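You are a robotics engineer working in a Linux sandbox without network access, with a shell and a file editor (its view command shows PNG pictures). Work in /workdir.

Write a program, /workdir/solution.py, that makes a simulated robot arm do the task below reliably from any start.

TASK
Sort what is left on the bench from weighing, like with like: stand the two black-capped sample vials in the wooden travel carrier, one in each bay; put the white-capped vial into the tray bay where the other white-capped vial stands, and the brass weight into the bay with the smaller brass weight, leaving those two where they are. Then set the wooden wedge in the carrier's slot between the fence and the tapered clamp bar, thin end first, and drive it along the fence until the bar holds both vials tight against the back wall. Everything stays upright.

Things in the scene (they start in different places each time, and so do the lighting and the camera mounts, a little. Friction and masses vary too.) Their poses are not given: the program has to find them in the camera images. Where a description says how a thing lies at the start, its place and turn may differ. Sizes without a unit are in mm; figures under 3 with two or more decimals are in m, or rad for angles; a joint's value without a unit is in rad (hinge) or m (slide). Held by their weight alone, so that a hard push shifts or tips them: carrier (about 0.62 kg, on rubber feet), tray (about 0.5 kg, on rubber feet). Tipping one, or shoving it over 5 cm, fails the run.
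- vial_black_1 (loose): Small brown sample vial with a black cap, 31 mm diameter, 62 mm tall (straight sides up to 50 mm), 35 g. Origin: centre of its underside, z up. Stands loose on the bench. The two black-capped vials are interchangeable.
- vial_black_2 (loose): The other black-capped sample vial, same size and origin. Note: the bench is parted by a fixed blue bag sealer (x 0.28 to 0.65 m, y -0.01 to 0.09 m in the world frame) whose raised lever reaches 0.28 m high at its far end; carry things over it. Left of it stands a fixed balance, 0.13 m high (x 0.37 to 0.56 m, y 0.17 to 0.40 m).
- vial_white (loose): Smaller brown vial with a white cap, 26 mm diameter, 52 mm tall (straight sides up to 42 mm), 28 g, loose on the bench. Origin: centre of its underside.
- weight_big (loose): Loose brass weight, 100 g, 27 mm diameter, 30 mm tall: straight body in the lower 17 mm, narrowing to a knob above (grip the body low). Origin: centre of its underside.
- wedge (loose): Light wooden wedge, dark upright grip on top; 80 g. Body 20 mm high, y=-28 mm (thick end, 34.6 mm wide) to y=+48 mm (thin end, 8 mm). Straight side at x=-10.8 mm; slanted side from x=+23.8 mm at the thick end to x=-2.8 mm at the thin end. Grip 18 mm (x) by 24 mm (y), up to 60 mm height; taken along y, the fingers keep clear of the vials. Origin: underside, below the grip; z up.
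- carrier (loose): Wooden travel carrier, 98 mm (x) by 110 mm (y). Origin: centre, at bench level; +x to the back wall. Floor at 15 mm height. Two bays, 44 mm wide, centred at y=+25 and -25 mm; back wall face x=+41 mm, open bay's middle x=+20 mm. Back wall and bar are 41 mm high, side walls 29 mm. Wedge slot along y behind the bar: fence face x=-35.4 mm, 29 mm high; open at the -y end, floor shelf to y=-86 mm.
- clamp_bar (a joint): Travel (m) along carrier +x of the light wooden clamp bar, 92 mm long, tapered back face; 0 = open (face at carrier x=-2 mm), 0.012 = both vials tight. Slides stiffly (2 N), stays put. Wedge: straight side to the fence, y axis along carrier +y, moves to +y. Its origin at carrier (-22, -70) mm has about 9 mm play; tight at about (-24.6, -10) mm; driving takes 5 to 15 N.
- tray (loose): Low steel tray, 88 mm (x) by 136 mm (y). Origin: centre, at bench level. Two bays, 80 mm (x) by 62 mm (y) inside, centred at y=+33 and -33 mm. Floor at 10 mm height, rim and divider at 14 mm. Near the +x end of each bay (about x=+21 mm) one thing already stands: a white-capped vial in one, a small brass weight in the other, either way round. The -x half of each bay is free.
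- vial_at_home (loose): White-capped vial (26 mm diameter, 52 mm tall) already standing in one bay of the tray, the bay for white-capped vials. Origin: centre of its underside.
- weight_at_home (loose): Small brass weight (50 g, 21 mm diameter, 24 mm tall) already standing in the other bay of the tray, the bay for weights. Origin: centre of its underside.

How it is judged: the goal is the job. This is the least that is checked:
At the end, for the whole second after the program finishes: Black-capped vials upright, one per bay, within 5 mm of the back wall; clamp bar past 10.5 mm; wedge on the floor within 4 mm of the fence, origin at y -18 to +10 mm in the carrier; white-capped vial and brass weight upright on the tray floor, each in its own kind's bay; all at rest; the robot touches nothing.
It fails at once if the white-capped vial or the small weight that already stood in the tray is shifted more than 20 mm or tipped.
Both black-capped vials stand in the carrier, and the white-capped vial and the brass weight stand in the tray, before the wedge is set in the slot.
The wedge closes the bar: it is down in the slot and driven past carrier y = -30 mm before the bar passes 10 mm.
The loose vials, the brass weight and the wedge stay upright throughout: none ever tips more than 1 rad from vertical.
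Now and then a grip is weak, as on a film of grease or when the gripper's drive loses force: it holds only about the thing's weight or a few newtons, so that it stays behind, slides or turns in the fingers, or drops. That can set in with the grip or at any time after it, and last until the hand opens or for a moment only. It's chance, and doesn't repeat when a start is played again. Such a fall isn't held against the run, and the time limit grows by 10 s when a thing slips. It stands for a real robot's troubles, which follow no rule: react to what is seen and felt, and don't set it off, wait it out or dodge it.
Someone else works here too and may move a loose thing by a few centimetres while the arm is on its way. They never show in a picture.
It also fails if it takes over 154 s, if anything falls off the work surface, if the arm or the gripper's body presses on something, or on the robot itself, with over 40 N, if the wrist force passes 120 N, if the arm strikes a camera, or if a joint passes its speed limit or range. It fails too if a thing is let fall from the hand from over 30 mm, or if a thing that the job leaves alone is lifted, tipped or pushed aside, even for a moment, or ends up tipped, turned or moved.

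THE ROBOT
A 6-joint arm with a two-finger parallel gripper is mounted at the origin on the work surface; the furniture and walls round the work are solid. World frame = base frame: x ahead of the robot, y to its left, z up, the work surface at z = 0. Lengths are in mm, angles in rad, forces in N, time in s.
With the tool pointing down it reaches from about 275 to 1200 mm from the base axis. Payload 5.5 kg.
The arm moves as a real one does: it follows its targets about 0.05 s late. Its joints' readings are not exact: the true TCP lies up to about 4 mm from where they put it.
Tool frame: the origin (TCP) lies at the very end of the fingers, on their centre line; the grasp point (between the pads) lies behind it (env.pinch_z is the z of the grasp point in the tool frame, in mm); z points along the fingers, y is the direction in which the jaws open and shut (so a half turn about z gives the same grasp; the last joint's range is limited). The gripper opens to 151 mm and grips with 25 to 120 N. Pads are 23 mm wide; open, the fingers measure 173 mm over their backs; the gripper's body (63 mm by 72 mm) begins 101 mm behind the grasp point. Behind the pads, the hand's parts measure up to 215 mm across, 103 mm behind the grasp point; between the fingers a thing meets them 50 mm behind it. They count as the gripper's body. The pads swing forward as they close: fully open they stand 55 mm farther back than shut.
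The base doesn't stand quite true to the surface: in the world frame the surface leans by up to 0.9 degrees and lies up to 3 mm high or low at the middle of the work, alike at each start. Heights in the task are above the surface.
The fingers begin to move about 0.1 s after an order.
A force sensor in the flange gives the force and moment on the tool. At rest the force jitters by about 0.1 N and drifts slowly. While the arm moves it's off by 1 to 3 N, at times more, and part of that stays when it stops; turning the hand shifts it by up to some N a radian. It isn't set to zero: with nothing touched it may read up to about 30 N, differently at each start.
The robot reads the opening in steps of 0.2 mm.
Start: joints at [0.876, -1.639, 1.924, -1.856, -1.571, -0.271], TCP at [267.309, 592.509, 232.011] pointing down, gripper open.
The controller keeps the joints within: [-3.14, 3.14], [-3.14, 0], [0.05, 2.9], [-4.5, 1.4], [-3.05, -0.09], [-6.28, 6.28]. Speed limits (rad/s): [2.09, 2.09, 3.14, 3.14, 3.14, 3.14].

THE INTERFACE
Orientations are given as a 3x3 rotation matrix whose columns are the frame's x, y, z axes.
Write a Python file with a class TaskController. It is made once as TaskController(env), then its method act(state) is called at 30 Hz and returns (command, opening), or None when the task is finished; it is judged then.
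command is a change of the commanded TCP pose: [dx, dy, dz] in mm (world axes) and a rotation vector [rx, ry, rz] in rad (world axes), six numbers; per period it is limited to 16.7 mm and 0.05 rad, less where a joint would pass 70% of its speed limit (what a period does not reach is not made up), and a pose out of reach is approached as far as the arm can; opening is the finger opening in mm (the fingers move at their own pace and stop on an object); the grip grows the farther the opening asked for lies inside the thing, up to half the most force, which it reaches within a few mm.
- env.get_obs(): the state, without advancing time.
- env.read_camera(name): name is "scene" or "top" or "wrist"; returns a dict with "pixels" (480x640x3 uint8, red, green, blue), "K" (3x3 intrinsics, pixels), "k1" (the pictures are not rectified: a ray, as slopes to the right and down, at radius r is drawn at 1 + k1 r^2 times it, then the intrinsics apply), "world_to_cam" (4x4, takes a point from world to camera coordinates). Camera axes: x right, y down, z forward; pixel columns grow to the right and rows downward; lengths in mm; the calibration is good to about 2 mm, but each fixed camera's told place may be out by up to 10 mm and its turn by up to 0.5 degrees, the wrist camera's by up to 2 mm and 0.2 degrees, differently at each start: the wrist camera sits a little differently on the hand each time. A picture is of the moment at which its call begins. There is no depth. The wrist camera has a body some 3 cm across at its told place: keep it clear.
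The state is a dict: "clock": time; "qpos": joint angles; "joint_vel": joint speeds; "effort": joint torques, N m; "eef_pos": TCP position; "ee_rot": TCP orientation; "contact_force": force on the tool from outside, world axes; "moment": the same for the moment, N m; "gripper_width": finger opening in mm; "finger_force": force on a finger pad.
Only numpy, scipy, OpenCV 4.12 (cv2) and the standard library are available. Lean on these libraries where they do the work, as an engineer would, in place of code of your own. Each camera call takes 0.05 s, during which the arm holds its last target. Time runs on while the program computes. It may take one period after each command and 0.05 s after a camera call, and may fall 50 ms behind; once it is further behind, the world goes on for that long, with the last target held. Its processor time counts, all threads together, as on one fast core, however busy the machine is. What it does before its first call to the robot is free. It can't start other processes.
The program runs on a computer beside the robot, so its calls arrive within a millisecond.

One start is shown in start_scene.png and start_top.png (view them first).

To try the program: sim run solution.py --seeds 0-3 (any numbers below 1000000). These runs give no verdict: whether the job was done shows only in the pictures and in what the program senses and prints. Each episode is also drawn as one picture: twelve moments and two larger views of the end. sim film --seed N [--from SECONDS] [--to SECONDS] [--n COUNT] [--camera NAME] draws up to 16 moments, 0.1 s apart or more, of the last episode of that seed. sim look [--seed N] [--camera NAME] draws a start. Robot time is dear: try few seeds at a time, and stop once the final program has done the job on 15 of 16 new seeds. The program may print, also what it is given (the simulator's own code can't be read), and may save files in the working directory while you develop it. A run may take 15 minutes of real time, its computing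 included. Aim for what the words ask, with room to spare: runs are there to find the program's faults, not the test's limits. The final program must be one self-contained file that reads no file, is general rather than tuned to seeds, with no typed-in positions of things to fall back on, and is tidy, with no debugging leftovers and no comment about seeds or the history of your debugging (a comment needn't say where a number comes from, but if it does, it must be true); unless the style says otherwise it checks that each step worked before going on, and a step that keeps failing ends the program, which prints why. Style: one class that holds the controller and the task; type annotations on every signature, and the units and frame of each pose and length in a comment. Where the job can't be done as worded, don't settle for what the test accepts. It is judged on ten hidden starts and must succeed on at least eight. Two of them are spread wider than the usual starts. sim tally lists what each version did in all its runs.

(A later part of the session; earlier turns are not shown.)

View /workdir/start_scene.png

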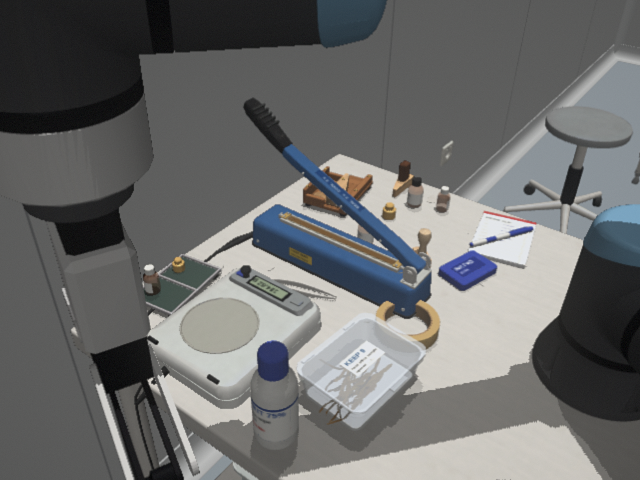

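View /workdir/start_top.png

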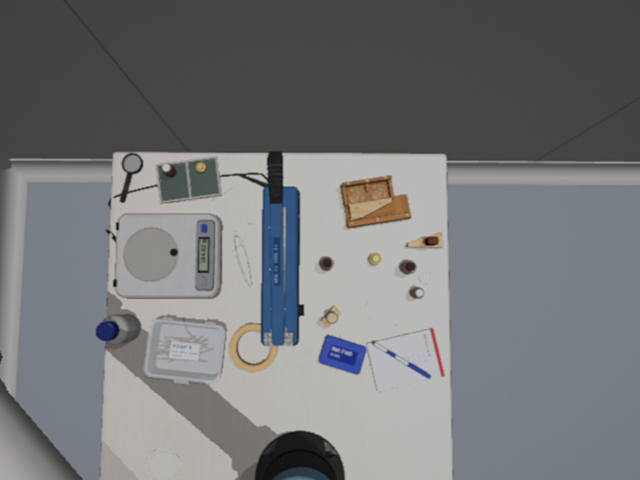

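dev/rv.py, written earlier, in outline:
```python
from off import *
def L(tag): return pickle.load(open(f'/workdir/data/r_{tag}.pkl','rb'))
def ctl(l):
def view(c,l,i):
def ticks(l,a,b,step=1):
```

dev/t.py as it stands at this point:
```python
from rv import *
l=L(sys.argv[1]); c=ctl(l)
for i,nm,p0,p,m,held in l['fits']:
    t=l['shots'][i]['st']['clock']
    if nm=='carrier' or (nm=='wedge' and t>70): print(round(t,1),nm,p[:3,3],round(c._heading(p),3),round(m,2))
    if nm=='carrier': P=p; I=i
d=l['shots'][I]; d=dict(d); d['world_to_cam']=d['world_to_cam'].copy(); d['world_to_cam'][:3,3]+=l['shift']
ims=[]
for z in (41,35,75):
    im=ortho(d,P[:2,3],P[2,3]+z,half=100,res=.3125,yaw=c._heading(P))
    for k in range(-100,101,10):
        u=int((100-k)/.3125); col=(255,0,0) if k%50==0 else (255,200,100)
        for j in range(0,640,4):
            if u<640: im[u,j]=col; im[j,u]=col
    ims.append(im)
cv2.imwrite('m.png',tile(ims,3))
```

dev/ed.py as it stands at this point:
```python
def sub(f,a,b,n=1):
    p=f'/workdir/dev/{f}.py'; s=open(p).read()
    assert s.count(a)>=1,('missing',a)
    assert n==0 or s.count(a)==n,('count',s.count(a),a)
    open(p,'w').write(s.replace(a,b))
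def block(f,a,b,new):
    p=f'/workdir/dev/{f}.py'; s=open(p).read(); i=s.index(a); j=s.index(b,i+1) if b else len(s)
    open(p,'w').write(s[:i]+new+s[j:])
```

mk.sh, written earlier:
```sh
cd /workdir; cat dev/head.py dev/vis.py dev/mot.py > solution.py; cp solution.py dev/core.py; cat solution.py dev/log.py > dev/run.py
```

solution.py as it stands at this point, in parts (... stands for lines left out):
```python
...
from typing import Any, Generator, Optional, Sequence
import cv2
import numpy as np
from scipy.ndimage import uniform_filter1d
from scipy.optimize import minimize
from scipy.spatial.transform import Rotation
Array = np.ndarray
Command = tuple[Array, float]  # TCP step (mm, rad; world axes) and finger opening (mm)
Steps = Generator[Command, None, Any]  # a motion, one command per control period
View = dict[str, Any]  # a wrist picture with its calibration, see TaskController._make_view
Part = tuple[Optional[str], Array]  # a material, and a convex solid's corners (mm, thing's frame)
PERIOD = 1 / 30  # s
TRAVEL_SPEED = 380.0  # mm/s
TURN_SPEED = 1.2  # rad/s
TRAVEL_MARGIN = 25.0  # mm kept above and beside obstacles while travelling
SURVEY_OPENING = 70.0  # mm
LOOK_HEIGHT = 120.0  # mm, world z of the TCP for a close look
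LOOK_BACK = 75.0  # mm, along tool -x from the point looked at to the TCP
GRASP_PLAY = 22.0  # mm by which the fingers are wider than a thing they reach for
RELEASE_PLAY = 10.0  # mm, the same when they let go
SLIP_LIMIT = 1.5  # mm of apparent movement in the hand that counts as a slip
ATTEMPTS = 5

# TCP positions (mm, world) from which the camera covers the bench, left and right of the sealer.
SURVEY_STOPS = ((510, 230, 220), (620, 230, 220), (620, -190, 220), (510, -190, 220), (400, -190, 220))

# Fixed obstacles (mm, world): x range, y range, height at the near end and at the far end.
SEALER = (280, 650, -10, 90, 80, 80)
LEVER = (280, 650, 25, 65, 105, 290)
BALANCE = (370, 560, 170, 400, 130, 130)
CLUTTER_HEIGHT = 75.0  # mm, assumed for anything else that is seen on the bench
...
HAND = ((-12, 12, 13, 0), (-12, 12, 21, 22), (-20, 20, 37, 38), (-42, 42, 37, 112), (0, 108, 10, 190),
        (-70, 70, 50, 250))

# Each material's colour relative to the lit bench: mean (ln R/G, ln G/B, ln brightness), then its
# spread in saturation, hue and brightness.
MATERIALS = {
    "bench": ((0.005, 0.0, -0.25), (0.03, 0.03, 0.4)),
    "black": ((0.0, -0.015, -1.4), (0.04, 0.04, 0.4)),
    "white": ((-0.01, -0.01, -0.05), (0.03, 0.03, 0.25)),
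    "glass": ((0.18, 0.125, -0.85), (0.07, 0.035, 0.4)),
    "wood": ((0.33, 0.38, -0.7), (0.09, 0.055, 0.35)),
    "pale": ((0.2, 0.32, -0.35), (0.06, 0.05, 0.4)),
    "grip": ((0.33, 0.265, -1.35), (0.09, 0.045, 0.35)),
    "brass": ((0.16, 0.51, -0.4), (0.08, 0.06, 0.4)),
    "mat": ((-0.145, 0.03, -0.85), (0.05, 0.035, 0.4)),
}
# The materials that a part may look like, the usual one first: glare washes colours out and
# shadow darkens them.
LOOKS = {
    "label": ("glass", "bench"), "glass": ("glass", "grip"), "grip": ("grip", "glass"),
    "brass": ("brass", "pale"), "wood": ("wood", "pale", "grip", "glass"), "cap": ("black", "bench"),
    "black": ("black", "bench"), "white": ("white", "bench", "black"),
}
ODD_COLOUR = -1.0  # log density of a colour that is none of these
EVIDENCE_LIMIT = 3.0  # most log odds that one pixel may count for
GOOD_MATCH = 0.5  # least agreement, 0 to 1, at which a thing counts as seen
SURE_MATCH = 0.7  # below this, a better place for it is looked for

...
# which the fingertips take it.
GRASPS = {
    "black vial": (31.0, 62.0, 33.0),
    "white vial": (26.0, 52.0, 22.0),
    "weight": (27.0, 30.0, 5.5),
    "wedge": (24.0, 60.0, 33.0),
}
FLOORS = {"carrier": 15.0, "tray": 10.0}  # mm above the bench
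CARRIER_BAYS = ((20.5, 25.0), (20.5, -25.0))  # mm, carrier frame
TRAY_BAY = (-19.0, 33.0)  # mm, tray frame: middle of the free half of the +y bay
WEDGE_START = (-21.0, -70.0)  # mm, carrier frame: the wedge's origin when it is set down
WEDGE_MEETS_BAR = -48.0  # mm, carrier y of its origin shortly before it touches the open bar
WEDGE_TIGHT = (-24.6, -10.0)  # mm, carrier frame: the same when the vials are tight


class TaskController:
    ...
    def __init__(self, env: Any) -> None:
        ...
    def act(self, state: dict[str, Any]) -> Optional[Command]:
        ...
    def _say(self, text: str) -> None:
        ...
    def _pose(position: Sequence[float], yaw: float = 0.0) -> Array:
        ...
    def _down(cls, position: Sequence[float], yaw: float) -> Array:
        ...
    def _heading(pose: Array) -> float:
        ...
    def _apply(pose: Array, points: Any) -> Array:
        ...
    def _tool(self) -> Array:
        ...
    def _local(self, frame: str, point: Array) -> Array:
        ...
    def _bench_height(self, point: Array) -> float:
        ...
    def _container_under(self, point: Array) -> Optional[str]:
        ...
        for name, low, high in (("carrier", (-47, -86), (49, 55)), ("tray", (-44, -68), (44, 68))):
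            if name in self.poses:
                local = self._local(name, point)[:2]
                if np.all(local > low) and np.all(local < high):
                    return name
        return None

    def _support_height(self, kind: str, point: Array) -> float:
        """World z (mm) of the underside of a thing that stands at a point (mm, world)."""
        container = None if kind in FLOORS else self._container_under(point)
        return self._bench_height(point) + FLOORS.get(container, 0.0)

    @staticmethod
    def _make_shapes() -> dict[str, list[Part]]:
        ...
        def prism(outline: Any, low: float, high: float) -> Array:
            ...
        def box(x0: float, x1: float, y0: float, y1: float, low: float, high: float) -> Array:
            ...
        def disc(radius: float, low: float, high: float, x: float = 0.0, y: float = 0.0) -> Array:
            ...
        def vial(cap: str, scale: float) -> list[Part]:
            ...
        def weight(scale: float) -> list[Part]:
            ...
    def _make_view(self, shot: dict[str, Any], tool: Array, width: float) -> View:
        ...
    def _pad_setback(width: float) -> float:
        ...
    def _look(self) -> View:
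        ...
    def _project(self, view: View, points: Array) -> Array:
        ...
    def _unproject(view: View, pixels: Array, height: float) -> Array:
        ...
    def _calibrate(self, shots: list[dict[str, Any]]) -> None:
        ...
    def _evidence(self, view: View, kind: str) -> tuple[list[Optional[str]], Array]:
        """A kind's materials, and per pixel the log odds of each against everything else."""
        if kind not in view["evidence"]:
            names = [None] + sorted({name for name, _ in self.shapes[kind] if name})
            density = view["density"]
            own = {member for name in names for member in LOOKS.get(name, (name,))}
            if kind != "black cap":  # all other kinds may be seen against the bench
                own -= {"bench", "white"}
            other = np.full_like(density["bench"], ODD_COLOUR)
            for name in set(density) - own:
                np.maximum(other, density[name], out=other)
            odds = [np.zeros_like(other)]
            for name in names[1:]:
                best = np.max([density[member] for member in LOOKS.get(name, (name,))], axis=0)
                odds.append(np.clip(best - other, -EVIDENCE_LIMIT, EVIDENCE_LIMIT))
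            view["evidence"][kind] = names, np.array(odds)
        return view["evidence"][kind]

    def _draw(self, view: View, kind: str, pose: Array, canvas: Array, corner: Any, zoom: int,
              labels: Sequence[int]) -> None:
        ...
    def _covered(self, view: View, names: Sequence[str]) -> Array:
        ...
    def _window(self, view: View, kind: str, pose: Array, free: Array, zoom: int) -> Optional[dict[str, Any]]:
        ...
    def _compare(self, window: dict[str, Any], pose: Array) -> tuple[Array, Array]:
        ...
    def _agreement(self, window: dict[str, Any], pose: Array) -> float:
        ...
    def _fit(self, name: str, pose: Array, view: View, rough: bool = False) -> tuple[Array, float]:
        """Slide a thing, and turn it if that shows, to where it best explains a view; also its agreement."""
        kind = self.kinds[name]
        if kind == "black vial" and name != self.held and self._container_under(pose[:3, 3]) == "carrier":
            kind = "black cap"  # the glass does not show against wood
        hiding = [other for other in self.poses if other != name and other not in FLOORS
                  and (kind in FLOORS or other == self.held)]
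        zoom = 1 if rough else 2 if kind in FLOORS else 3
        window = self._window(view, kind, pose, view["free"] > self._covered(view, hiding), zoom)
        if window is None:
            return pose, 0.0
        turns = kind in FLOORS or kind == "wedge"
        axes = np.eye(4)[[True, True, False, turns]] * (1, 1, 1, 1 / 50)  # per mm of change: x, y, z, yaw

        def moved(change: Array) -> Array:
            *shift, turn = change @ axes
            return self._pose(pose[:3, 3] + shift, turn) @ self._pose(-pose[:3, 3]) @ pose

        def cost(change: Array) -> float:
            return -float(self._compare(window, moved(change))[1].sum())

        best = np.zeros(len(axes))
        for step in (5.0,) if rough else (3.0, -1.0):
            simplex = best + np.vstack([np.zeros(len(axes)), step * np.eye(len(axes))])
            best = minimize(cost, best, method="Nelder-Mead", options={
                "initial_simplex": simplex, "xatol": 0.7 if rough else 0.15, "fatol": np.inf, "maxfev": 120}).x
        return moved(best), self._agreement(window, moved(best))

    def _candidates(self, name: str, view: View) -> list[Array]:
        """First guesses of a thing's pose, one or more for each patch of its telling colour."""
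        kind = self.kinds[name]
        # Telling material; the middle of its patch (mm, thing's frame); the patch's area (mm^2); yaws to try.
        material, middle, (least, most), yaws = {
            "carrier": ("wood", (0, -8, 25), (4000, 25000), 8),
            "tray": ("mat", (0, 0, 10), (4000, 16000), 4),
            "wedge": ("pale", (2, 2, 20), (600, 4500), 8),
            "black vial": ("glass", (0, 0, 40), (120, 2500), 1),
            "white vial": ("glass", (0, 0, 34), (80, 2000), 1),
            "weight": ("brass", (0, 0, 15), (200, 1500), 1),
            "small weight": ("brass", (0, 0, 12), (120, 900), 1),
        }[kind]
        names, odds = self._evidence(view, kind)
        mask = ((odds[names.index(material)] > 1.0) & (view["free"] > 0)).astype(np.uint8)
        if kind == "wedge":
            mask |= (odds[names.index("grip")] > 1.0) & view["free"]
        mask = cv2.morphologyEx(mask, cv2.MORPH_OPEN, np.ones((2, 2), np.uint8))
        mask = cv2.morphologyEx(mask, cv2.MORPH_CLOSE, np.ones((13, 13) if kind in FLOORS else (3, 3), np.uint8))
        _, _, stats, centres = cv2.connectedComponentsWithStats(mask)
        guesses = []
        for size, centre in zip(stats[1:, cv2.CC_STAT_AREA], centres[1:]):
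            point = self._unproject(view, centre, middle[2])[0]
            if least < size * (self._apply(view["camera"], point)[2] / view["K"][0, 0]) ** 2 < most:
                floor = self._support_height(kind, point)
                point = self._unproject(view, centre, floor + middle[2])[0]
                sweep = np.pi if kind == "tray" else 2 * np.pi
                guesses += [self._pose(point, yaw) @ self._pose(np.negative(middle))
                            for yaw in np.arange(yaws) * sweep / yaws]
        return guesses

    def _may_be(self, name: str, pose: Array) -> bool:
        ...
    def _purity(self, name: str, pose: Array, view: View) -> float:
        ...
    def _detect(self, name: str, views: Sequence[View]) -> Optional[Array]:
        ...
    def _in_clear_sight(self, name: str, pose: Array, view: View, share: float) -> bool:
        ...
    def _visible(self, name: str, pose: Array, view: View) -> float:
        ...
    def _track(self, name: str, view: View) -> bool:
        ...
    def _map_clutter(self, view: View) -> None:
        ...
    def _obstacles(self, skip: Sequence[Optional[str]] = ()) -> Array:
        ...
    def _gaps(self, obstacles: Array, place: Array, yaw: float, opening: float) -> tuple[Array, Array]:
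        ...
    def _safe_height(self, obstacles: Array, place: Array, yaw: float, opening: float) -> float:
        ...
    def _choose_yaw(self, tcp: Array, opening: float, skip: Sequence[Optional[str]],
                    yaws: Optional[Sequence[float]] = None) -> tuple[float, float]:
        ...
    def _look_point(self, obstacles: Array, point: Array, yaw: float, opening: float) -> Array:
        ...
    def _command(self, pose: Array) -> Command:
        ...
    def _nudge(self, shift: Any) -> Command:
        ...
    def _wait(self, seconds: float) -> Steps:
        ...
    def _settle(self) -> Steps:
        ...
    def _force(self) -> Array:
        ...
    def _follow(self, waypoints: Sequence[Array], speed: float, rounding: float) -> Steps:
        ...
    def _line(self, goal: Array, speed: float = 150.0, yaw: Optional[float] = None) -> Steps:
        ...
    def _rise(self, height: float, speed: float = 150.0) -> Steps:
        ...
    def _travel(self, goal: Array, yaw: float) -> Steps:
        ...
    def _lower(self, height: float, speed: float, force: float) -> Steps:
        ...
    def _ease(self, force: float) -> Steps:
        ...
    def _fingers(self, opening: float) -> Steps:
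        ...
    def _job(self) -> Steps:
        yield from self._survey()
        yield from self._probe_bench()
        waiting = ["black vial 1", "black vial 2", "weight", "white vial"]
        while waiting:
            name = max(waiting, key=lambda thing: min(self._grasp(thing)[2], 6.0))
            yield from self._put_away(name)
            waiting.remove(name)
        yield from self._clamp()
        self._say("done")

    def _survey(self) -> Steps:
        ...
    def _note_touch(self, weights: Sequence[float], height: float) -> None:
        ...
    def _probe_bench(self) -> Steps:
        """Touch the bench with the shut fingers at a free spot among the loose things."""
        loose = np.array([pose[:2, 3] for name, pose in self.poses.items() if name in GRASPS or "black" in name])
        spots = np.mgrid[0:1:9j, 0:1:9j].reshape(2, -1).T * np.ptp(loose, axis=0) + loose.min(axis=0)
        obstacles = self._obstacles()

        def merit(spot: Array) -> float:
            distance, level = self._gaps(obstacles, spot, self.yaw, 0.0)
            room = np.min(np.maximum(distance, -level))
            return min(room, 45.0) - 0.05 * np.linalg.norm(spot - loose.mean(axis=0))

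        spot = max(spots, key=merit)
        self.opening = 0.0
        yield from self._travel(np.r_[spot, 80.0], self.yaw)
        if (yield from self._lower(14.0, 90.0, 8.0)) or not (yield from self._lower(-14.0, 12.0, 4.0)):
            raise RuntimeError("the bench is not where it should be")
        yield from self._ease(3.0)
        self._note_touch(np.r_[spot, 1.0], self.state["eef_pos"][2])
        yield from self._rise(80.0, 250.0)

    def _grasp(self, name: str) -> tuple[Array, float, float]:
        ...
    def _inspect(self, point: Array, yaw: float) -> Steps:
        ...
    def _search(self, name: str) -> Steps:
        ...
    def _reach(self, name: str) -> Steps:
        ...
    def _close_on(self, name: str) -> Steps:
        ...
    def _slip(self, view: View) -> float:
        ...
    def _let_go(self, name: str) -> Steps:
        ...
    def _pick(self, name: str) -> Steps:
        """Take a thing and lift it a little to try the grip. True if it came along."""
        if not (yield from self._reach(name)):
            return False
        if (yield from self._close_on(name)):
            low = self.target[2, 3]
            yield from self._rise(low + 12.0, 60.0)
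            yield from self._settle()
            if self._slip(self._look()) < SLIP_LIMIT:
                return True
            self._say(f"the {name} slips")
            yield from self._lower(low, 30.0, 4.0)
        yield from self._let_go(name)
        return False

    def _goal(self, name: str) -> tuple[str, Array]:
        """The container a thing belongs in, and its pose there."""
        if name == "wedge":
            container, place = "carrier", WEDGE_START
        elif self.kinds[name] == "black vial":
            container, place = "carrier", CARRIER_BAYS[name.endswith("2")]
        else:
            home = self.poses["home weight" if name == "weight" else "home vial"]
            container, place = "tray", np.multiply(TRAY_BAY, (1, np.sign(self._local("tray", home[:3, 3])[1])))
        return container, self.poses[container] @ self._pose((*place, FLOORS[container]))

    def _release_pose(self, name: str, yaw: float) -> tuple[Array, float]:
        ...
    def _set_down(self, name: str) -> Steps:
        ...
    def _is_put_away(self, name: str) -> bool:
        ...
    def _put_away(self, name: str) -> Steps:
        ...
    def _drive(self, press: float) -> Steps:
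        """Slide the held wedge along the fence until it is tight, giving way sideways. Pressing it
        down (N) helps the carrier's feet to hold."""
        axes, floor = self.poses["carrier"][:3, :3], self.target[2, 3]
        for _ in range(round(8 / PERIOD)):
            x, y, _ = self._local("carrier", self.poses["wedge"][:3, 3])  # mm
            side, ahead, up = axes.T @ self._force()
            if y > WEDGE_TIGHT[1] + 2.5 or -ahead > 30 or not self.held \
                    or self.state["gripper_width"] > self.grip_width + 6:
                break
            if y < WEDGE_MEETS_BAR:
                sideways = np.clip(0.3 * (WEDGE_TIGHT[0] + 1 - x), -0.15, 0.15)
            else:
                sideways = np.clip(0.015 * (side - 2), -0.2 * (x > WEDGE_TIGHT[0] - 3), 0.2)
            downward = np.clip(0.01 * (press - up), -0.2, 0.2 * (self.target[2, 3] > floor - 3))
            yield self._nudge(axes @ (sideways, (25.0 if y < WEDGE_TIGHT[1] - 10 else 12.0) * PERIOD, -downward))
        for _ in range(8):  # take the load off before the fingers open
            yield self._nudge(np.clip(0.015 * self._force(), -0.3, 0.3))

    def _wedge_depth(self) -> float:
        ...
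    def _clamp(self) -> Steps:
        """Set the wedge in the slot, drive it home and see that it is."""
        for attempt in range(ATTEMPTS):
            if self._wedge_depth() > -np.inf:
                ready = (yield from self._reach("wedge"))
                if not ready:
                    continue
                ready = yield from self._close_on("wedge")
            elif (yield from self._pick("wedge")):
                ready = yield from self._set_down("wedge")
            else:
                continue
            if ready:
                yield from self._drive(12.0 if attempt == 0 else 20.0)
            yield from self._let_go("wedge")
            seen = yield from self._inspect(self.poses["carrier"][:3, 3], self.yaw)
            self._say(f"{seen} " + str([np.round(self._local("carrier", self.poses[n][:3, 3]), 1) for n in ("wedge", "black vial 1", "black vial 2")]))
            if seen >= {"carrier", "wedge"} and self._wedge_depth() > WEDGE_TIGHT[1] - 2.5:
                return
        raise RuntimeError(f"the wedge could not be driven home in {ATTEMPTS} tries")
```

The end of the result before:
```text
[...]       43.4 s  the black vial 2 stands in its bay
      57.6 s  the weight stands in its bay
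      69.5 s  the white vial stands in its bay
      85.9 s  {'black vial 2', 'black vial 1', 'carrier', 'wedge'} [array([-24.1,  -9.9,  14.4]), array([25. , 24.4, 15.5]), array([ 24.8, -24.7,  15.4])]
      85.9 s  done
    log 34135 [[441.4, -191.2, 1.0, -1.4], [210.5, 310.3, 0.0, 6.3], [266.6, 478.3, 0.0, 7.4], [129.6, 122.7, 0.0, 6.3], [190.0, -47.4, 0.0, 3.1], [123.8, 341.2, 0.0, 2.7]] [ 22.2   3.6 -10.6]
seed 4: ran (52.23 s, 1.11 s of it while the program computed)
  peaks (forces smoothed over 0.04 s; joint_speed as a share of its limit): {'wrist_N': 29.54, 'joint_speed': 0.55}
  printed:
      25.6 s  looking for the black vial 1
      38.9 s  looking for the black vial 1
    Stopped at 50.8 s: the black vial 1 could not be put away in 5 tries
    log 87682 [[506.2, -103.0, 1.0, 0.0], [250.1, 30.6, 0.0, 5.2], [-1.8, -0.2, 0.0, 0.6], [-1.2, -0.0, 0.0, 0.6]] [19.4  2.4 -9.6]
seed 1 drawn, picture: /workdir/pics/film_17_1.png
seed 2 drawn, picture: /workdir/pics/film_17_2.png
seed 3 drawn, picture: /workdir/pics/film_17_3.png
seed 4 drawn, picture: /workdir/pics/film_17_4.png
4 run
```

```bash
cd /workdir; python3 dev/rv.py 9059 f 30 48 black; cp m.png m2.png;  python3 dev/rv.py 87682 f 17 40 black; cp m.png m3.png; python3 dev/rv.py 9059 s 34 48; cat > dev/dr.py <<'E'
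from rv import *
for tag in sys.argv[1:]:
    l=L(tag); c=ctl(l); T=[t for t in l['ticks'] if '_drive' in t[13]]
    C=[(l['shots'][i]['st']['clock'],p) for i,nm,p0,p,m,h in l['fits'] if nm=='carrier']
    P=[p for t,p in C if t<T[0][0]][-2]; Q=C[-1][1]; R=P[:3,:3]
    print(tag,'carrier slid',R.T@(Q-P)[:3,3], round(c._heading(Q)-c._heading(P),3))
    A=np.array([np.r_[R.T@(np.array(t[1:4])-P[:3,3]),R.T@np.array(t[7:10]),t[10]] for t in T]); A=A[:len(A)//5*5].reshape(-1,5,7).mean(1)
    print(np.array2string(A.T,precision=1,max_line_width=220,suppress_small=True))
E
python3 dev/dr.py 2962 34135
```

View /workdir/m2.png

View /workdir/m3.png

View /workdir/m.png

```text
2962 carrier slid [-0.5   2.96 -0.16] 0.0
[[-20.8 -21.3 -21.8 -22.4 -23.1 -23.6 -23.6 -23.9 -24.2 -24.4 -24.7 -24.9 -25.  -25.1 -25.1 -25.1 -25.1 -25.1 -25.2 -25.4]
 [-69.6 -66.  -62.  -57.9 -53.8 -49.7 -45.6 -41.6 -37.4 -33.2 -29.1 -24.9 -20.8 -17.8 -15.8 -13.9 -11.9  -9.9  -8.1  -6.8]
 [ 46.8  46.8  46.7  46.7  46.7  46.7  46.7  46.7  46.7  46.7  46.8  46.8  46.8  46.8  46.8  46.8  46.9  46.8  46.9  47. ]
 [  0.    0.5   0.7   0.5  -0.1   0.2   0.3  -1.5  -1.5  -1.4  -1.7  -1.1   0.3   0.7   1.3   1.4   1.6   1.6   0.5   2.2]
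 [ -0.9  -2.1  -2.5  -3.2  -3.3  -3.8  -4.3  -5.2  -5.   -5.2  -5.4  -5.1  -5.4  -5.7  -6.   -5.7  -5.9  -6.6  -8.1  -5.8]
 [  3.3   6.4   8.2   9.2  10.4  11.1  11.8  12.7  12.4  12.5  12.5  11.6  11.2  11.2  11.5  11.7  11.9  11.9  11.6   6.8]
 [ 21.4  21.4  21.4  21.4  21.4  21.4  21.4  21.4  21.4  21.4  21.4  21.4  21.4  21.4  21.4  21.4  21.4  21.4  21.4  21.4]]
34135 carrier slid [-0.17  2.19 -0.61] -0.0
[[-21.1 -21.6 -22.3 -23.  -23.6 -23.6 -23.7 -23.9 -24.1 -24.1 -24.2 -24.2 -24.3 -24.3 -24.4 -24.4 -24.5 -24.5 -24.6 -24.7]
 [-69.6 -65.8 -61.6 -57.5 -53.3 -49.1 -45.  -40.9 -36.8 -32.6 -28.5 -24.3 -20.2 -17.6 -15.6 -13.6 -11.6  -9.6  -7.7  -7.2]
 [ 45.7  45.4  45.   44.6  44.1  43.7  43.3  43.   42.9  43.   43.   43.   43.   43.   43.   43.   43.   43.   43.   43. ]
 [ -0.1   0.1   0.   -0.1  -0.   -0.1  -0.4   0.1  -0.    0.6   1.3   1.2   0.7   1.2   1.4   1.4   1.7   1.5   0.6   1.2]
 [ -0.5  -1.1  -0.9  -1.4  -1.1  -1.1  -1.6  -2.7  -2.8  -3.2  -2.9  -3.   -3.5  -3.4  -3.1  -2.7  -3.1  -3.6  -3.5  -2.2]
 [  0.9   2.9   3.5   3.4   3.7   3.7   2.9   2.4   2.4   2.5   2.5   2.5   2.3   2.5   2.1   2.    2.3   2.2   2.4   0.5]
 [ 23.   23.   23.   23.   23.   23.2  23.2  23.2  23.2  23.2  23.2  23.2  23.2  23.2  23.2  23.2  23.2  23.2  23.2  23.2]]
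```

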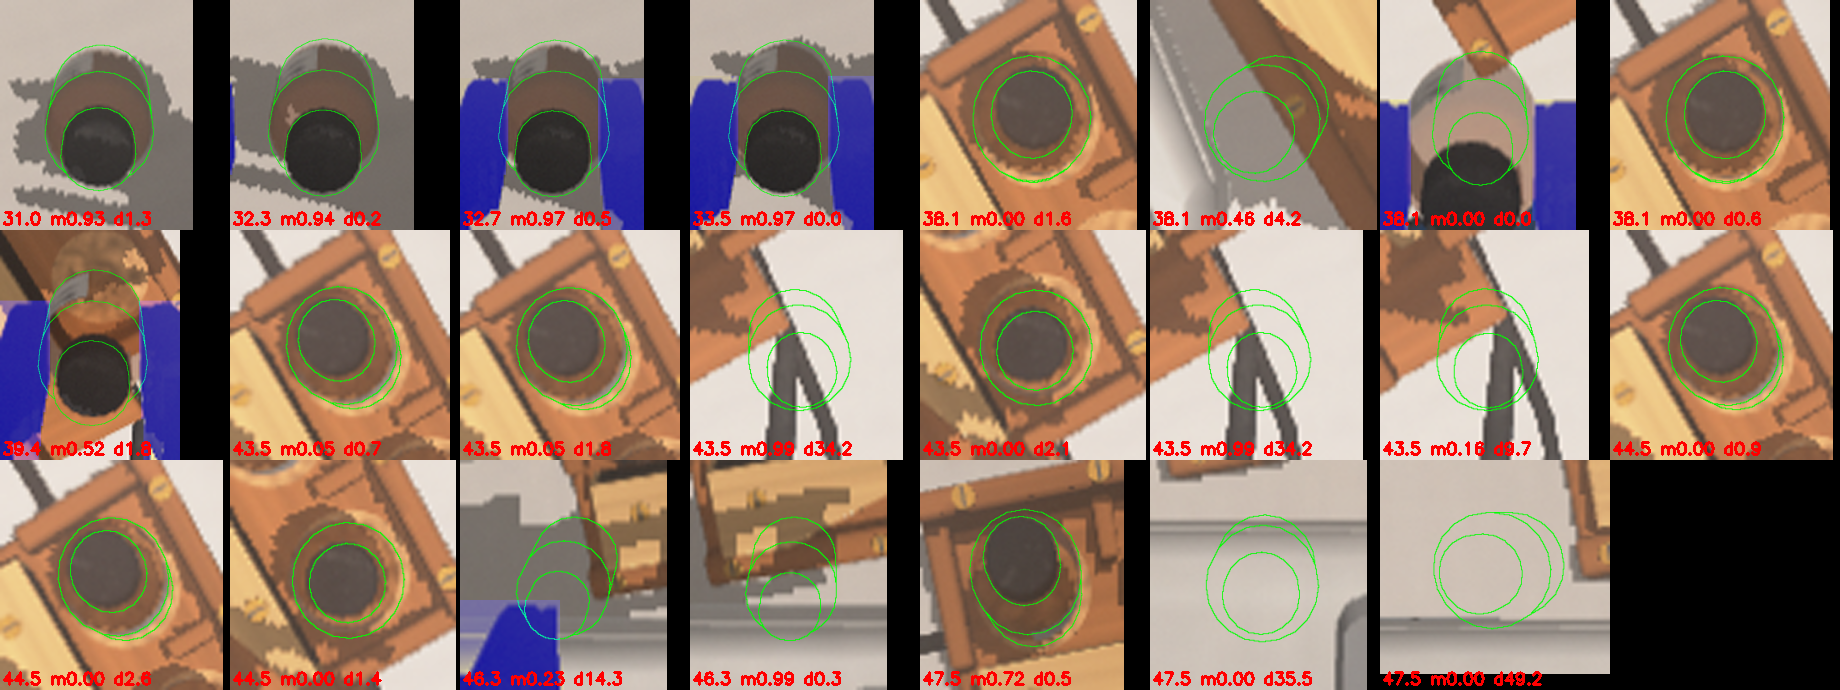

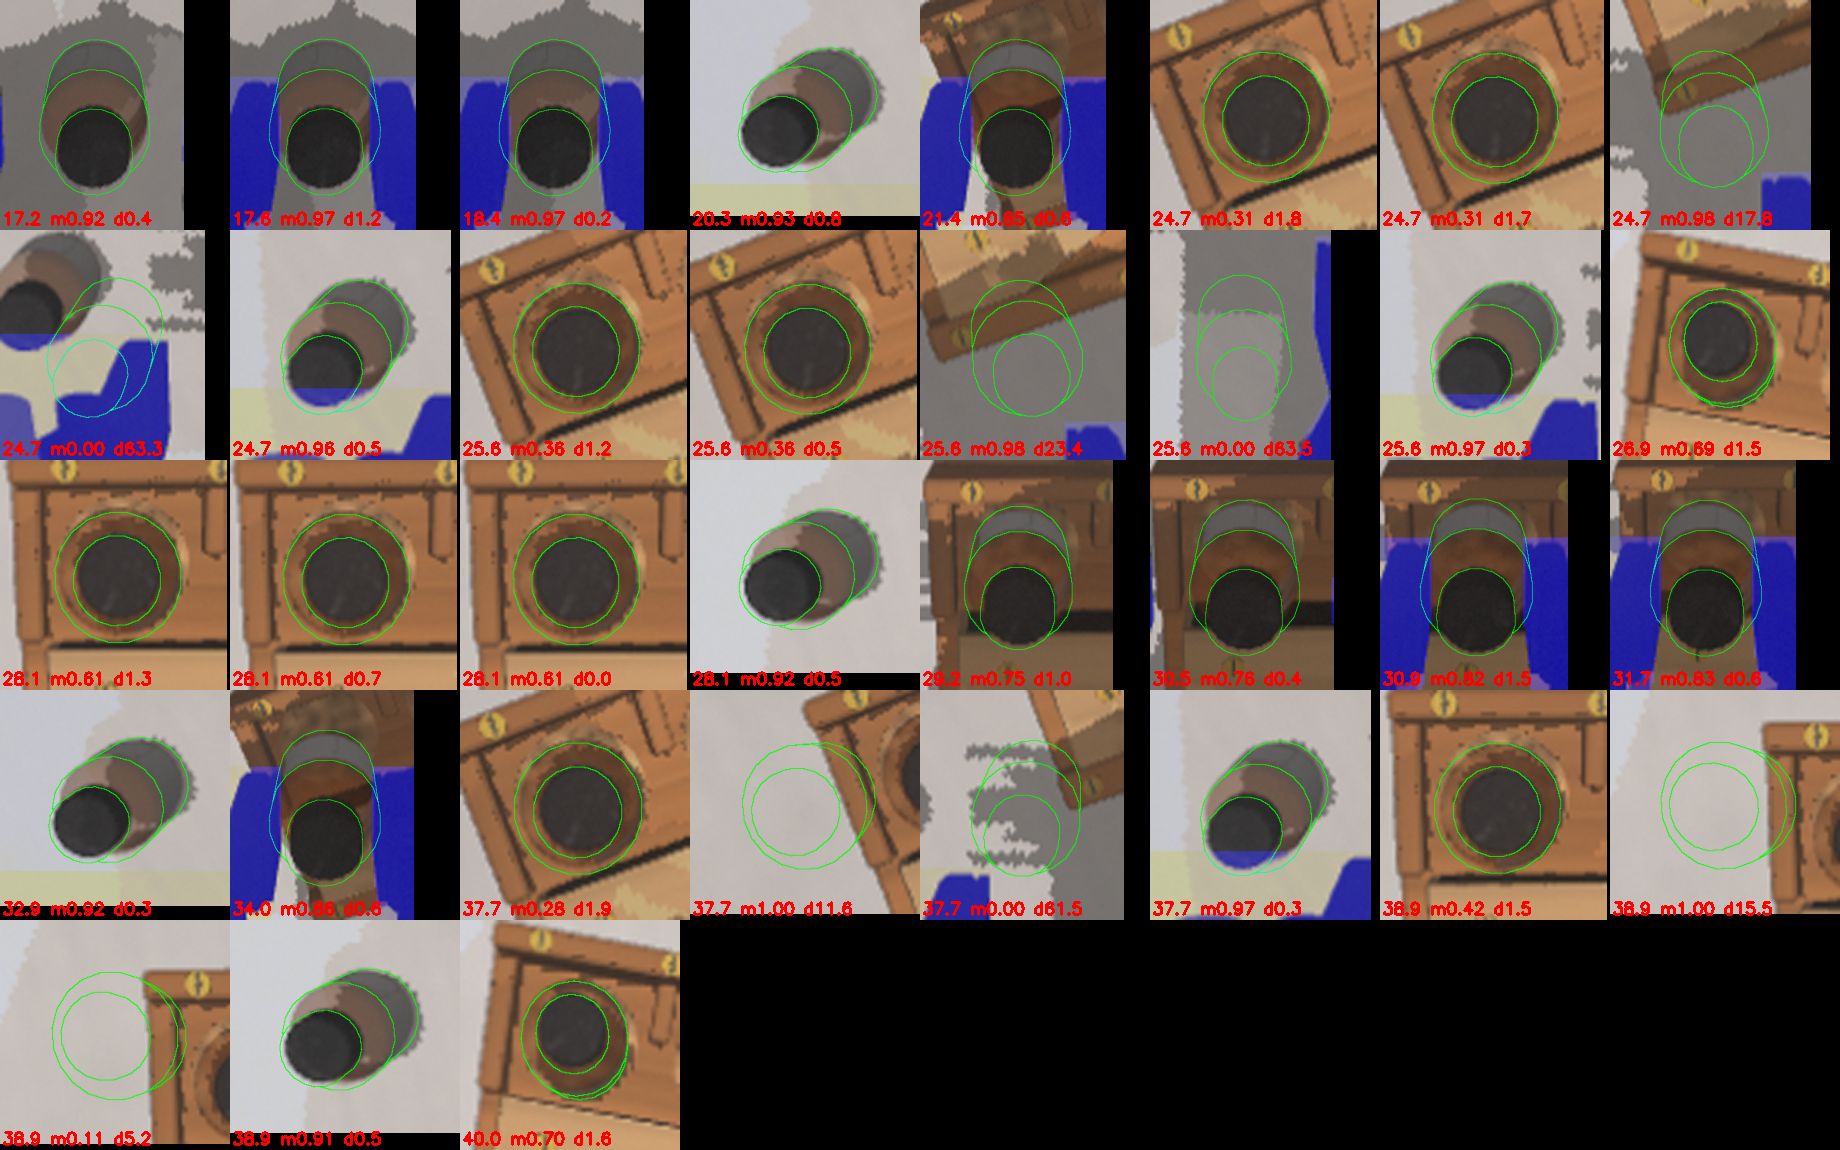

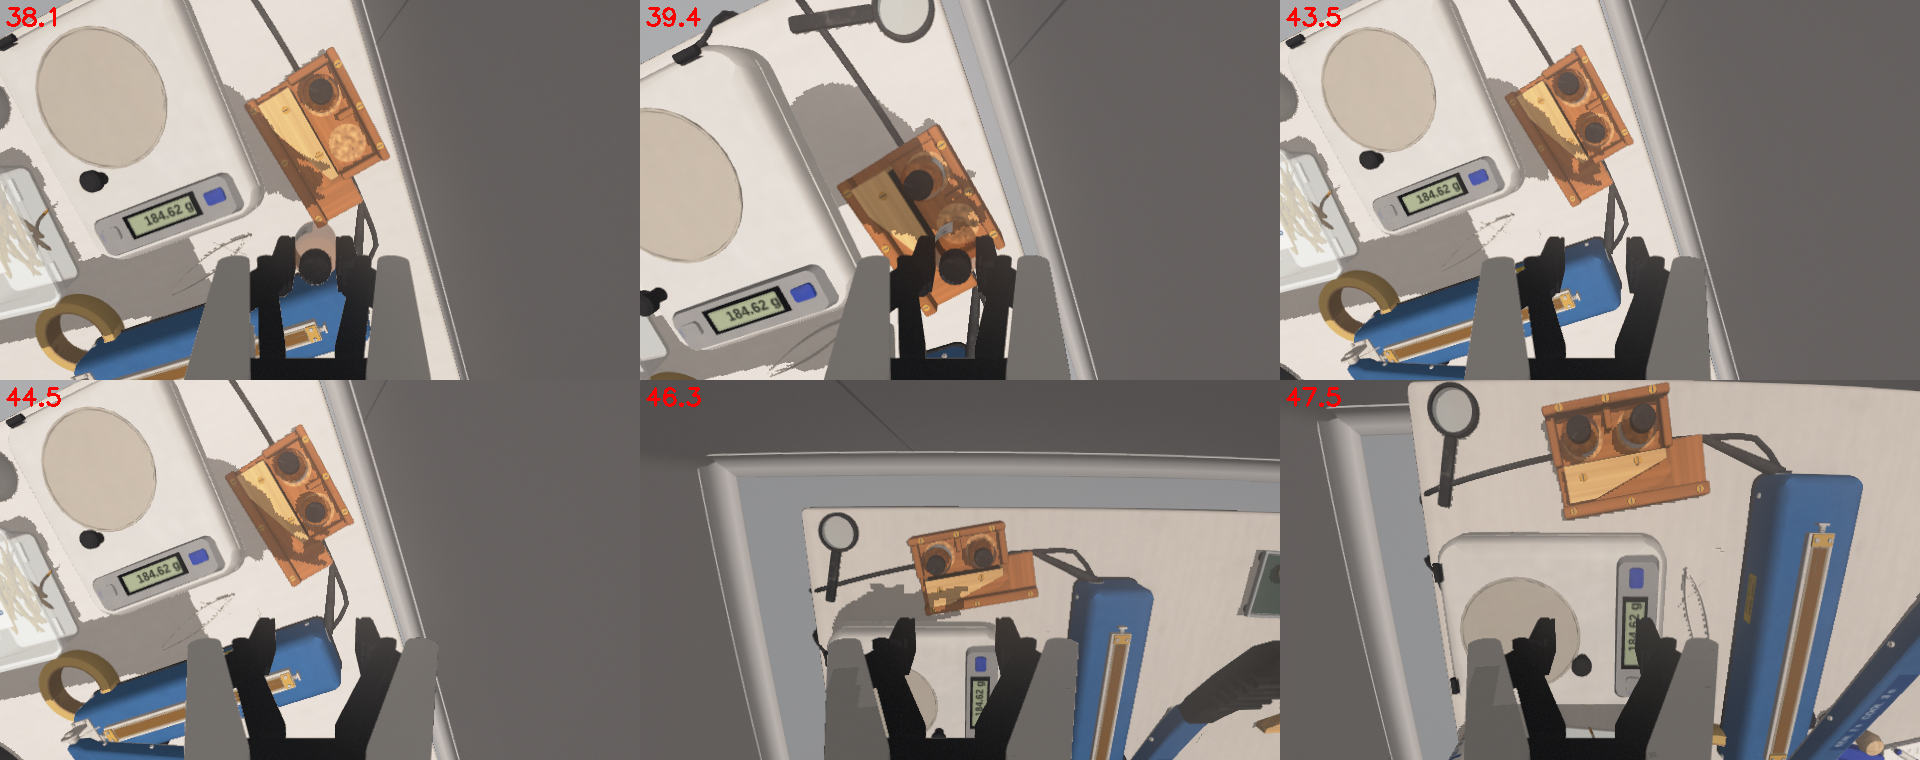

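```bash
cd /workdir; cat > dev/gr.py <<'E'
from rv import *
import itertools
for tag in sys.argv[1:]:
    l=L(tag)
    for k,g in itertools.groupby(l['ticks'],key=lambda t:t[14]):
        g=list(g)
        if k:
            ff=np.array([t[11] for t in g]); w=np.array([t[10] for t in g])
            if ff.min()<45 or np.ptp(w)>1: print(tag,k,round(g[0][0],1),round(g[-1][0],1),'ff',ff[::8].round(0).tolist(),'\n   w',w[::8].round(1).tolist(),'\n   z',[round(t[3]) for t in g[::8]])
            else: print(tag,k,'ok',round(g[-1][0]-g[0][0],1),ff.min().round(),w[0].round(1))
E
python3 dev/gr.py 2962 34135 9059 87682; cat > dev/t.py <<'E'
from rv import *
for tag,t0 in (('9059',43.5),('87682',24.7),('2962',80.0),('39022',82.9)):
    l=L(tag); c=ctl(l)
    i,nm,p0,p,m,h=[f for f in l['fits'] if abs(l['shots'][f[0]]['st']['clock']-t0)<.2 and f[1]=='black vial 1'][0]
    v=view(c,l,i); u=c._project(v,p[:3,3]+[0,0,62]).round().astype(int)
    print(tag); print(v['colour'][u[1],u[0]-22:u[0]+23:2].T)
E
python3 dev/t.py
```

```text
2962 black vial 1 ok 5.1 61.0 27.1
2962 black vial 2 ok 5.4 61.0 26.5
2962 weight ok 6.4 61.0 21.8
2962 white vial ok 6.7 60.0 22.0
2962 wedge ok 8.6 60.0 21.4
34135 black vial 1 ok 6.7 61.0 27.1
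34135 black vial 2 ok 7.3 61.0 27.1
34135 weight 49.6 55.5 ff [61.0, 61.0, 61.0, 29.0, 27.0, 27.0, 27.0, 27.0, 27.0, 27.0, 27.0, 27.0, 27.0, 27.0, 27.0, 27.0, 27.0, 27.0, 27.0, 27.0, 27.0, 27.0] 
   w [22.4, 22.4, 22.4, 24.0, 24.0, 24.0, 24.0, 24.0, 24.0, 24.0, 24.0, 24.0, 24.0, 24.0, 24.0, 24.0, 24.0, 24.0, 24.0, 24.0, 24.0, 24.2] 
   z [3, 8, 15, 15, 36, 85, 97, 103, 110, 116, 120, 120, 118, 87, 57, 56, 48, 34, 28, 25, 22, 19]
34135 white vial ok 5.4 60.0 22.2
34135 wedge 73.6 83.9 ff [61.0, 25.0, 25.0, 25.0, 25.0, 25.0, 25.0, 25.0, 25.0, 25.0, 25.0, 25.0, 25.0, 25.0, 25.0, 25.0, 25.0, 25.0, 25.0, 25.0, 25.0, 25.0, 25.0, 25.0, 25.0, 25.0, 25.0, 26.0, 25.0, 25.0, 25.0, 25.0, 25.0, 25.0, 25.0, 25.0, 25.0, 25.0] 
   w [21.4, 23.0, 23.0, 23.0, 23.0, 23.0, 23.0, 23.0, 23.0, 23.0, 23.0, 23.0, 23.0, 23.0, 23.0, 23.0, 23.0, 23.0, 23.0, 23.0, 23.0, 23.0, 23.0, 23.0, 23.0, 23.0, 23.0, 23.0, 23.0, 23.2, 23.2, 23.2, 23.2, 23.2, 23.2, 23.2, 23.2, 23.2] 
   z [32, 37, 44, 44, 67, 154, 253, 306, 309, 309, 308, 268, 199, 187, 188, 186, 150, 97, 92, 88, 74, 62, 60, 56, 53, 50, 50, 50, 49, 48, 48, 48, 48, 48, 48, 48, 48, 48]
9059 black vial 1 ok 6.5 61.0 27.1
9059 black vial 2 ok 8.6 61.0 27.1
87682 black vial 1 ok 5.1 61.0 26.7
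87682 black vial 1 ok 4.8 61.0 27.1
87682 black vial 1 ok 4.8 61.0 27.1
9059
[[ 0.3   0.37  0.35  0.29  0.32  0.23  0.1   0.09  0.09  0.09  0.09  0.09  0.09  0.1   0.1   0.1   0.21  0.32  0.32  0.31  0.25  0.24  0.28]
 [ 0.22  0.32  0.32  0.22  0.19  0.14  0.04  0.03  0.04  0.03  0.03  0.03  0.03  0.03  0.03  0.03  0.13  0.24  0.25  0.28  0.27  0.32  0.23]
 [-0.74 -0.53 -0.54 -0.78 -0.88 -0.92 -0.95 -0.95 -0.95 -0.96 -0.95 -0.94 -0.91 -0.95 -0.95 -0.97 -0.86 -0.77 -0.75 -0.61 -0.38 -0.31 -0.73]]
87682
[[ 0.33  0.38  0.36  0.38  0.38  0.16  0.08  0.08  0.07  0.08  0.08  0.09  0.09  0.1   0.1   0.09  0.11  0.12  0.37  0.37  0.28  0.29  0.39]
 [ 0.34  0.41  0.37  0.4   0.37  0.11  0.03  0.03  0.04  0.05  0.04  0.06  0.06  0.05  0.06  0.04  0.04  0.06  0.36  0.39  0.22  0.36  0.44]
 [-0.9  -0.61 -0.8  -0.77 -0.9  -1.32 -1.24 -1.25 -1.24 -1.24 -1.25 -1.22 -1.22 -1.27 -1.24 -1.23 -1.24 -1.26 -0.98 -0.97 -1.08 -0.69 -0.52]]
2962
[[ 0.33  0.27  0.3   0.33  0.26  0.01 -0.03 -0.01  0.    0.01 -0.01  0.   -0.01  0.   -0.01  0.   -0.   -0.02  0.08  0.35  0.34  0.33  0.32]
 [ 0.43  0.33  0.42  0.3   0.17 -0.02 -0.03 -0.03 -0.06 -0.03 -0.05 -0.03 -0.06 -0.05 -0.05 -0.06 -0.05 -0.05 -0.07  0.37  0.39  0.38  0.33]
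 [-0.91 -1.42 -1.1  -1.07 -1.03 -1.31 -1.28 -1.35 -1.34 -1.34 -1.35 -1.33 -1.3  -1.27 -1.24 -1.21 -1.21 -1.39 -1.88 -1.32 -1.19 -1.17 -1.26]]
39022
[[ 0.35  0.34  0.32  0.31  0.19 -0.    0.   -0.   -0.03 -0.02 -0.   -0.02 -0.03  0.01 -0.02 -0.02 -0.01 -0.01  0.04  0.34  0.35  0.33  0.32]
 [ 0.42  0.4   0.35  0.28  0.14 -0.05 -0.06 -0.07 -0.05 -0.06 -0.05 -0.05 -0.06 -0.07 -0.05 -0.06 -0.05 -0.08  0.02  0.35  0.4   0.37  0.34]
 [-0.53 -0.65 -1.06 -1.09 -1.01 -1.28 -1.26 -1.28 -1.27 -1.27 -1.26 -1.26 -1.27 -1.26 -1.25 -1.3  -1.27 -1.41 -1.76 -1.21 -1.15 -1.09 -1.13]]
```

```bash
cd /workdir/dev; python3 - <<'E'
from ed import *
sub('head','''    "white": ((-0.01''','''    "tinted": ((0.075, 0.035, -1.1), (0.04, 0.035, 0.4)),  # black under glare from wood
    "white": ((-0.01''')
sub('head','''"cap": ("black", "bench"),
    "black": ("black", "bench"),''','''
    "cap": ("black", "tinted", "bench"), "black": ("black", "tinted", "bench"),''')
sub('head','"glass"), \n','"glass"),\n')
sub('vis','for name in set(density) - own:','for name in set(density) - own - {"tinted"}:')
sub('vis','''name != self.held and self._container_under(pose[:3, 3]) == "carrier":''','''name != self.held and self._carrier_bay(pose[:3, 3]):''')
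sub('vis','''        return moved(best), self''','''        if kind == "black cap" and not self._carrier_bay(moved(best)[:3, 3]):
            return pose, 0.0
        return moved(best), self''')
sub('vis','''        return guesses
''','''        if kind == "black vial" and name in self.handled:
            guesses += [self.poses["carrier"] @ self._pose((CARRIER_BAY[0], side * CARRIER_BAY[1], FLOORS["carrier"]))
                        for side in (1, -1)]
        return guesses
''')
sub('head','''CARRIER_BAYS = ((20.5, 25.0), (20.5, -25.0))  # mm, carrier frame''','''CARRIER_BAY = (20.5, 25.0)  # mm, carrier frame: where a vial is put in the +y bay''')
sub('head','''    def _support_height''','''    def _carrier_bay(self, point: Array) -> int:
        """Which bay of the carrier a vial at a point (mm, world) stands in: 1 for +y, -1 for -y, else 0."""
        x, y, _ = self._local("carrier", point)
        return int(np.sign(y)) if abs(x - CARRIER_BAY[0]) < 10 and abs(abs(y) - CARRIER_BAY[1]) < 10 else 0

    def _support_height''')
sub('mot','''            container, place = "carrier", CARRIER_BAYS[name.endswith("2")]''','''            other = next(thing for thing in LOOSE if thing != name and self.kinds[thing] == "black vial")
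            side = -self._carrier_bay(self.poses[other][:3, 3])
            if not side and name != self.held:
                side = self._carrier_bay(self.poses[name][:3, 3])
            container, place = "carrier", (CARRIER_BAY[0], (side or 1) * CARRIER_BAY[1])''')
sub('head','FLOORS = {','LOOSE = ("black vial 1", "black vial 2", "weight", "white vial")  # in the order they are best moved\nFLOORS = {')
sub('mot','''["black vial 1", "black vial 2", "weight", "white vial"]''','list(LOOSE)')
sub('mot','''[pose[:2, 3] for name, pose in self.poses.items() if name in GRASPS or "black" in name]''','''[self.poses[name][:2, 3] for name in (*LOOSE, "wedge")]''')
sub('mot','''            if self._slip(self._look()) < SLIP_LIMIT:
                return True
            self._say(f"the {name} slips")''','''            if self._slip(self._look()) < SLIP_LIMIT and self.state["finger_force"] > FIRM_GRIP:
                return True
            self._say(f"the grip on the {name} is weak")''')
sub('head','ATTEMPTS = 5','FIRM_GRIP = 45.0  # N on a pad; a sound grip gives 60\nATTEMPTS = 6')
sub('mot','''np.clip(0.015 * (side - 2)''','''np.clip(0.015 * (side - 1)''')
sub('mot','''                sideways = np.clip(0.3 *''','''                load = 3.0  # N: little, since the shelf overhangs the feet
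                sideways = np.clip(0.3 *''')
sub('mot','''            else:
                sideways''','''            else:
                load = press
                sideways''')
sub('mot','0.01 * (press - up)','0.015 * (load - up)')
sub('mot','12.0 if attempt == 0 else 20.0','15.0 if attempt == 0 else 22.0')
sub('mot','WEDGE_TIGHT[1] + 2.5 or','WEDGE_TIGHT[1] + 2 or')
sub('log','''            _pk.dump''','''            H=[t for t in s.log['ticks'] if t[14] and t[11]<45]
            print('weak', {t[14]:(round(t[0],1),round(t[11])) for t in H[::-1]})
            _pk.dump''')
E
sh mk.sh; cd ..; sim run dev/run.py --seeds 4-11 | grep -v drawn
```

```text
seed 4: ran (88.83 s, 1.19 s of it while the program computed)
  peaks (forces smoothed over 0.04 s; joint_speed as a share of its limit): {'wrist_N': 29.55, 'joint_speed': 0.55}
  printed:
      24.7 s  the black vial 1 stands in its bay
      37.4 s  the black vial 2 stands in its bay
      50.9 s  the weight stands in its bay
      65.8 s  the white vial stands in its bay
      72.0 s  the grip on the wedge is weak
      87.4 s  {'black vial 1', 'wedge', 'carrier', 'black vial 2'} [array([-23.7,  -9.9,  14.5]), array([25. , 24.6, 15.5]), array([ 24.7, -24.4,  15.2])]
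      87.4 s  done
    weak {'wedge': (71.4, 30)}
    log 87682 [[506.2, -103.2, 1.0, 0.0], [249.8, 30.3, 0.0, 5.3], [22.2, -147.5, 0.0, 0.7], [152.7, 431.0, 0.0, 4.8], [254.3, 488.6, 0.0, 7.2], [129.1, -104.3, 0.0, 1.7]] [19.7  4.1 -9.6]
seed 5: ran (84.26 s, 1.21 s of it while the program computed)
  peaks (forces smoothed over 0.04 s; joint_speed as a share of its limit): {'wrist_N': 26.36, 'joint_speed': 0.43}
  printed:
      25.9 s  the black vial 1 stands in its bay
      41.2 s  the black vial 2 stands in its bay
      54.4 s  the weight stands in its bay
      65.8 s  the white vial stands in its bay
      82.8 s  {'wedge', 'black vial 2', 'black vial 1', 'carrier'} [array([-23.6,  -9.7,  14.5]), array([25.1, 24.4, 15.5]), array([ 25.2, -23.9,  15.2])]
      82.8 s  done
    weak {'wedge': (74.7, 13)}
    log 13963 [[494.2, -181.6, 1.0, -0.5], [227.9, 491.0, 0.0, 7.0], [142.7, 457.4, 0.0, 5.0], [164.5, -99.7, 0.0, 3.5], [158.6, -73.5, 0.0, 2.5], [48.0, 245.7, 0.0, 5.0]] [19.1  6.3 -8.8]
seed 6: ran (88.03 s, 1.3 s of it while the program computed)
  peaks (forces smoothed over 0.04 s; joint_speed as a share of its limit): {'wrist_N': 33.0, 'joint_speed': 0.61}
  printed:
      24.0 s  the black vial 1 stands in its bay
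      29.2 s  the grip on the black vial 2 is weak
      42.2 s  the black vial 2 stands in its bay
      56.1 s  the weight stands in its bay
      71.1 s  the white vial stands in its bay
      86.6 s  {'carrier', 'black vial 2', 'black vial 1', 'wedge'} [array([-23.6,  -9.9,  14.6]), array([24.3, 25.1, 15.5]), array([ 25.1, -26.4,  15.2])]
      86.6 s  done
    weak {'black vial 2': (28.6, 21)}
    log 34512 [[461.9, -208.0, 1.0, -1.1], [110.7, 149.4, 0.0, 3.1], [208.1, 145.1, 0.0, 4.7], [205.1, 358.5, 0.0, 5.5], [239.3, 519.3, 0.0, 7.2], [95.4, -52.7, 0.0, 1.2]] [16.5  6.4 -7.4]
seed 7: ran (85.28 s, 1.43 s of it while the program computed)
  peaks (forces smoothed over 0.04 s; joint_speed as a share of its limit): {'wrist_N': 24.56, 'joint_speed': 0.61}
  printed:
      25.8 s  the black vial 1 stands in its bay
      40.5 s  the black vial 2 stands in its bay
      54.1 s  the weight stands in its bay
      66.7 s  the white vial stands in its bay
      83.8 s  {'wedge', 'black vial 1', 'black vial 2', 'carrier'} [array([-24. ,  -9.6,  14.5]), array([25.3, 25. , 15.5]), array([ 24.7, -24.4,  15.2])]
      83.8 s  done
    weak {}
    log 20230 [[404.0, -72.3, 1.0, -1.8], [239.4, 378.1, 0.0, 6.9], [172.3, 308.1, 0.0, 5.1], [228.8, 166.4, 0.0, 5.3], [129.7, -115.5, 0.0, 2.0], [154.5, 372.8, 0.0, 4.0]] [19.7  4.5 -9.4]
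seed 8: ran (76.98 s, 1.59 s of it while the program computed)
  peaks (forces smoothed over 0.04 s; joint_speed as a share of its limit): {'wrist_N': 25.04, 'joint_speed': 0.47}; upsets: ['vial_black_1 was moved 16 mm at 10.0 s']
  printed:
      24.7 s  the black vial 1 stands in its bay
      33.2 s  the carrier seems to have moved
      39.5 s  the black vial 2 stands in its bay
      53.0 s  the weight stands in its bay
      55.9 s  looking for the white vial
      61.2 s  looking for the white vial
      66.6 s  looking for the white vial
      70.3 s  looking for the white vial
      72.4 s  looking for the white vial
      74.5 s  looking for the white vial
    Stopped at 75.5 s: the white vial could not be put away in 6 tries
    weak {}
    log 2628 [[520.3, -210.3, 1.0, -0.0], [195.8, 25.8, 0.0, 4.3], [66.4, 112.7, 0.0, 2.5], [110.0, 359.6, 0.0, 4.3]] [19.6  6.3 -8.9]
seed 9: ran (91.16 s, 1.39 s of it while the program computed)
  peaks (forces smoothed over 0.04 s; joint_speed as a share of its limit): {'wrist_N': 22.7, 'joint_speed': 0.52}; upsets: ['vial_black_1 was moved 22 mm at 9.8 s']
  printed:
      25.7 s  the black vial 1 stands in its bay
      40.3 s  the black vial 2 stands in its bay
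      47.7 s  the grip on the weight is weak
      61.0 s  the weight stands in its bay
      72.2 s  the white vial stands in its bay
      89.7 s  {'wedge', 'black vial 1', 'carrier', 'black vial 2'} [array([-24.6,  -9.6,  14.6]), array([24.6, 24.7, 15.6]), array([ 24.6, -25.4,  14.9])]
      89.7 s  done
    weak {'weight': (47.0, 16), 'black vial 1': (18.9, 20)}
    log 36114 [[502.8, -121.3, 1.0, -0.1], [164.7, 511.5, 0.0, 12.1], [237.2, 344.5, 0.0, 6.6], [239.5, 31.2, 0.0, 4.3], [158.1, 86.6, 0.0, 4.0], [263.3, 432.2, 0.0, 5.7]] [ 9.7 14.7 -3.2]
seed 10: ran (82.57 s, 1.35 s of it while the program computed)
  peaks (forces smoothed over 0.04 s; joint_speed as a share of its limit): {'wrist_N': 27.7, 'joint_speed': 0.64}
  printed:
      24.1 s  the black vial 1 stands in its bay
      35.9 s  the black vial 2 stands in its bay
      49.8 s  the white vial stands in its bay
      65.8 s  the weight stands in its bay
      81.1 s  {'black vial 2', 'wedge', 'carrier', 'black vial 1'} [array([-23.6,  -9.8,  14.3]), array([24.6, 24.2, 15.6]), array([ 24.5, -24.5,  15.4])]
      81.1 s  done
    weak {'wedge': (72.0, 13)}
    log 25950 [[380.2, -148.3, 1.0, -2.4], [135.9, 30.2, 0.0, 3.1], [211.8, 37.2, 0.0, 4.7], [246.5, 486.2, 0.0, 7.0], [81.7, 320.3, 0.0, 3.2], [130.9, -134.7, 0.0, 5.3]] [ 26.2   0.8 -12.3]
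seed 11: ran (83.8 s, 1.38 s of it while the program computed)
  peaks (forces smoothed over 0.04 s; joint_speed as a share of its limit): {'wrist_N': 31.46, 'joint_speed': 0.52}
  printed:
      24.4 s  the black vial 1 stands in its bay
      37.8 s  the black vial 2 stands in its bay
      51.8 s  the weight stands in its bay
      66.2 s  the white vial stands in its bay
      82.3 s  {'black vial 2', 'carrier', 'black vial 1', 'wedge'} [array([-23.4,  -9.8,  14.5]), array([24.9, 24.4, 15.5]), array([ 24.9, -24.8,  15.1])]
      82.3 s  done
    weak {}
    log 55806 [[472.2, -160.8, 1.0, -0.8], [268.5, 161.8, 0.0, 6.0], [139.4, -46.4, 0.0, 2.8], [148.4, 449.9, 0.0, 4.8], [202.7, 432.1, 0.0, 6.3], [53.8, 91.3, 0.0, 0.7]] [19.4  4.6 -9.2]
8 run
```

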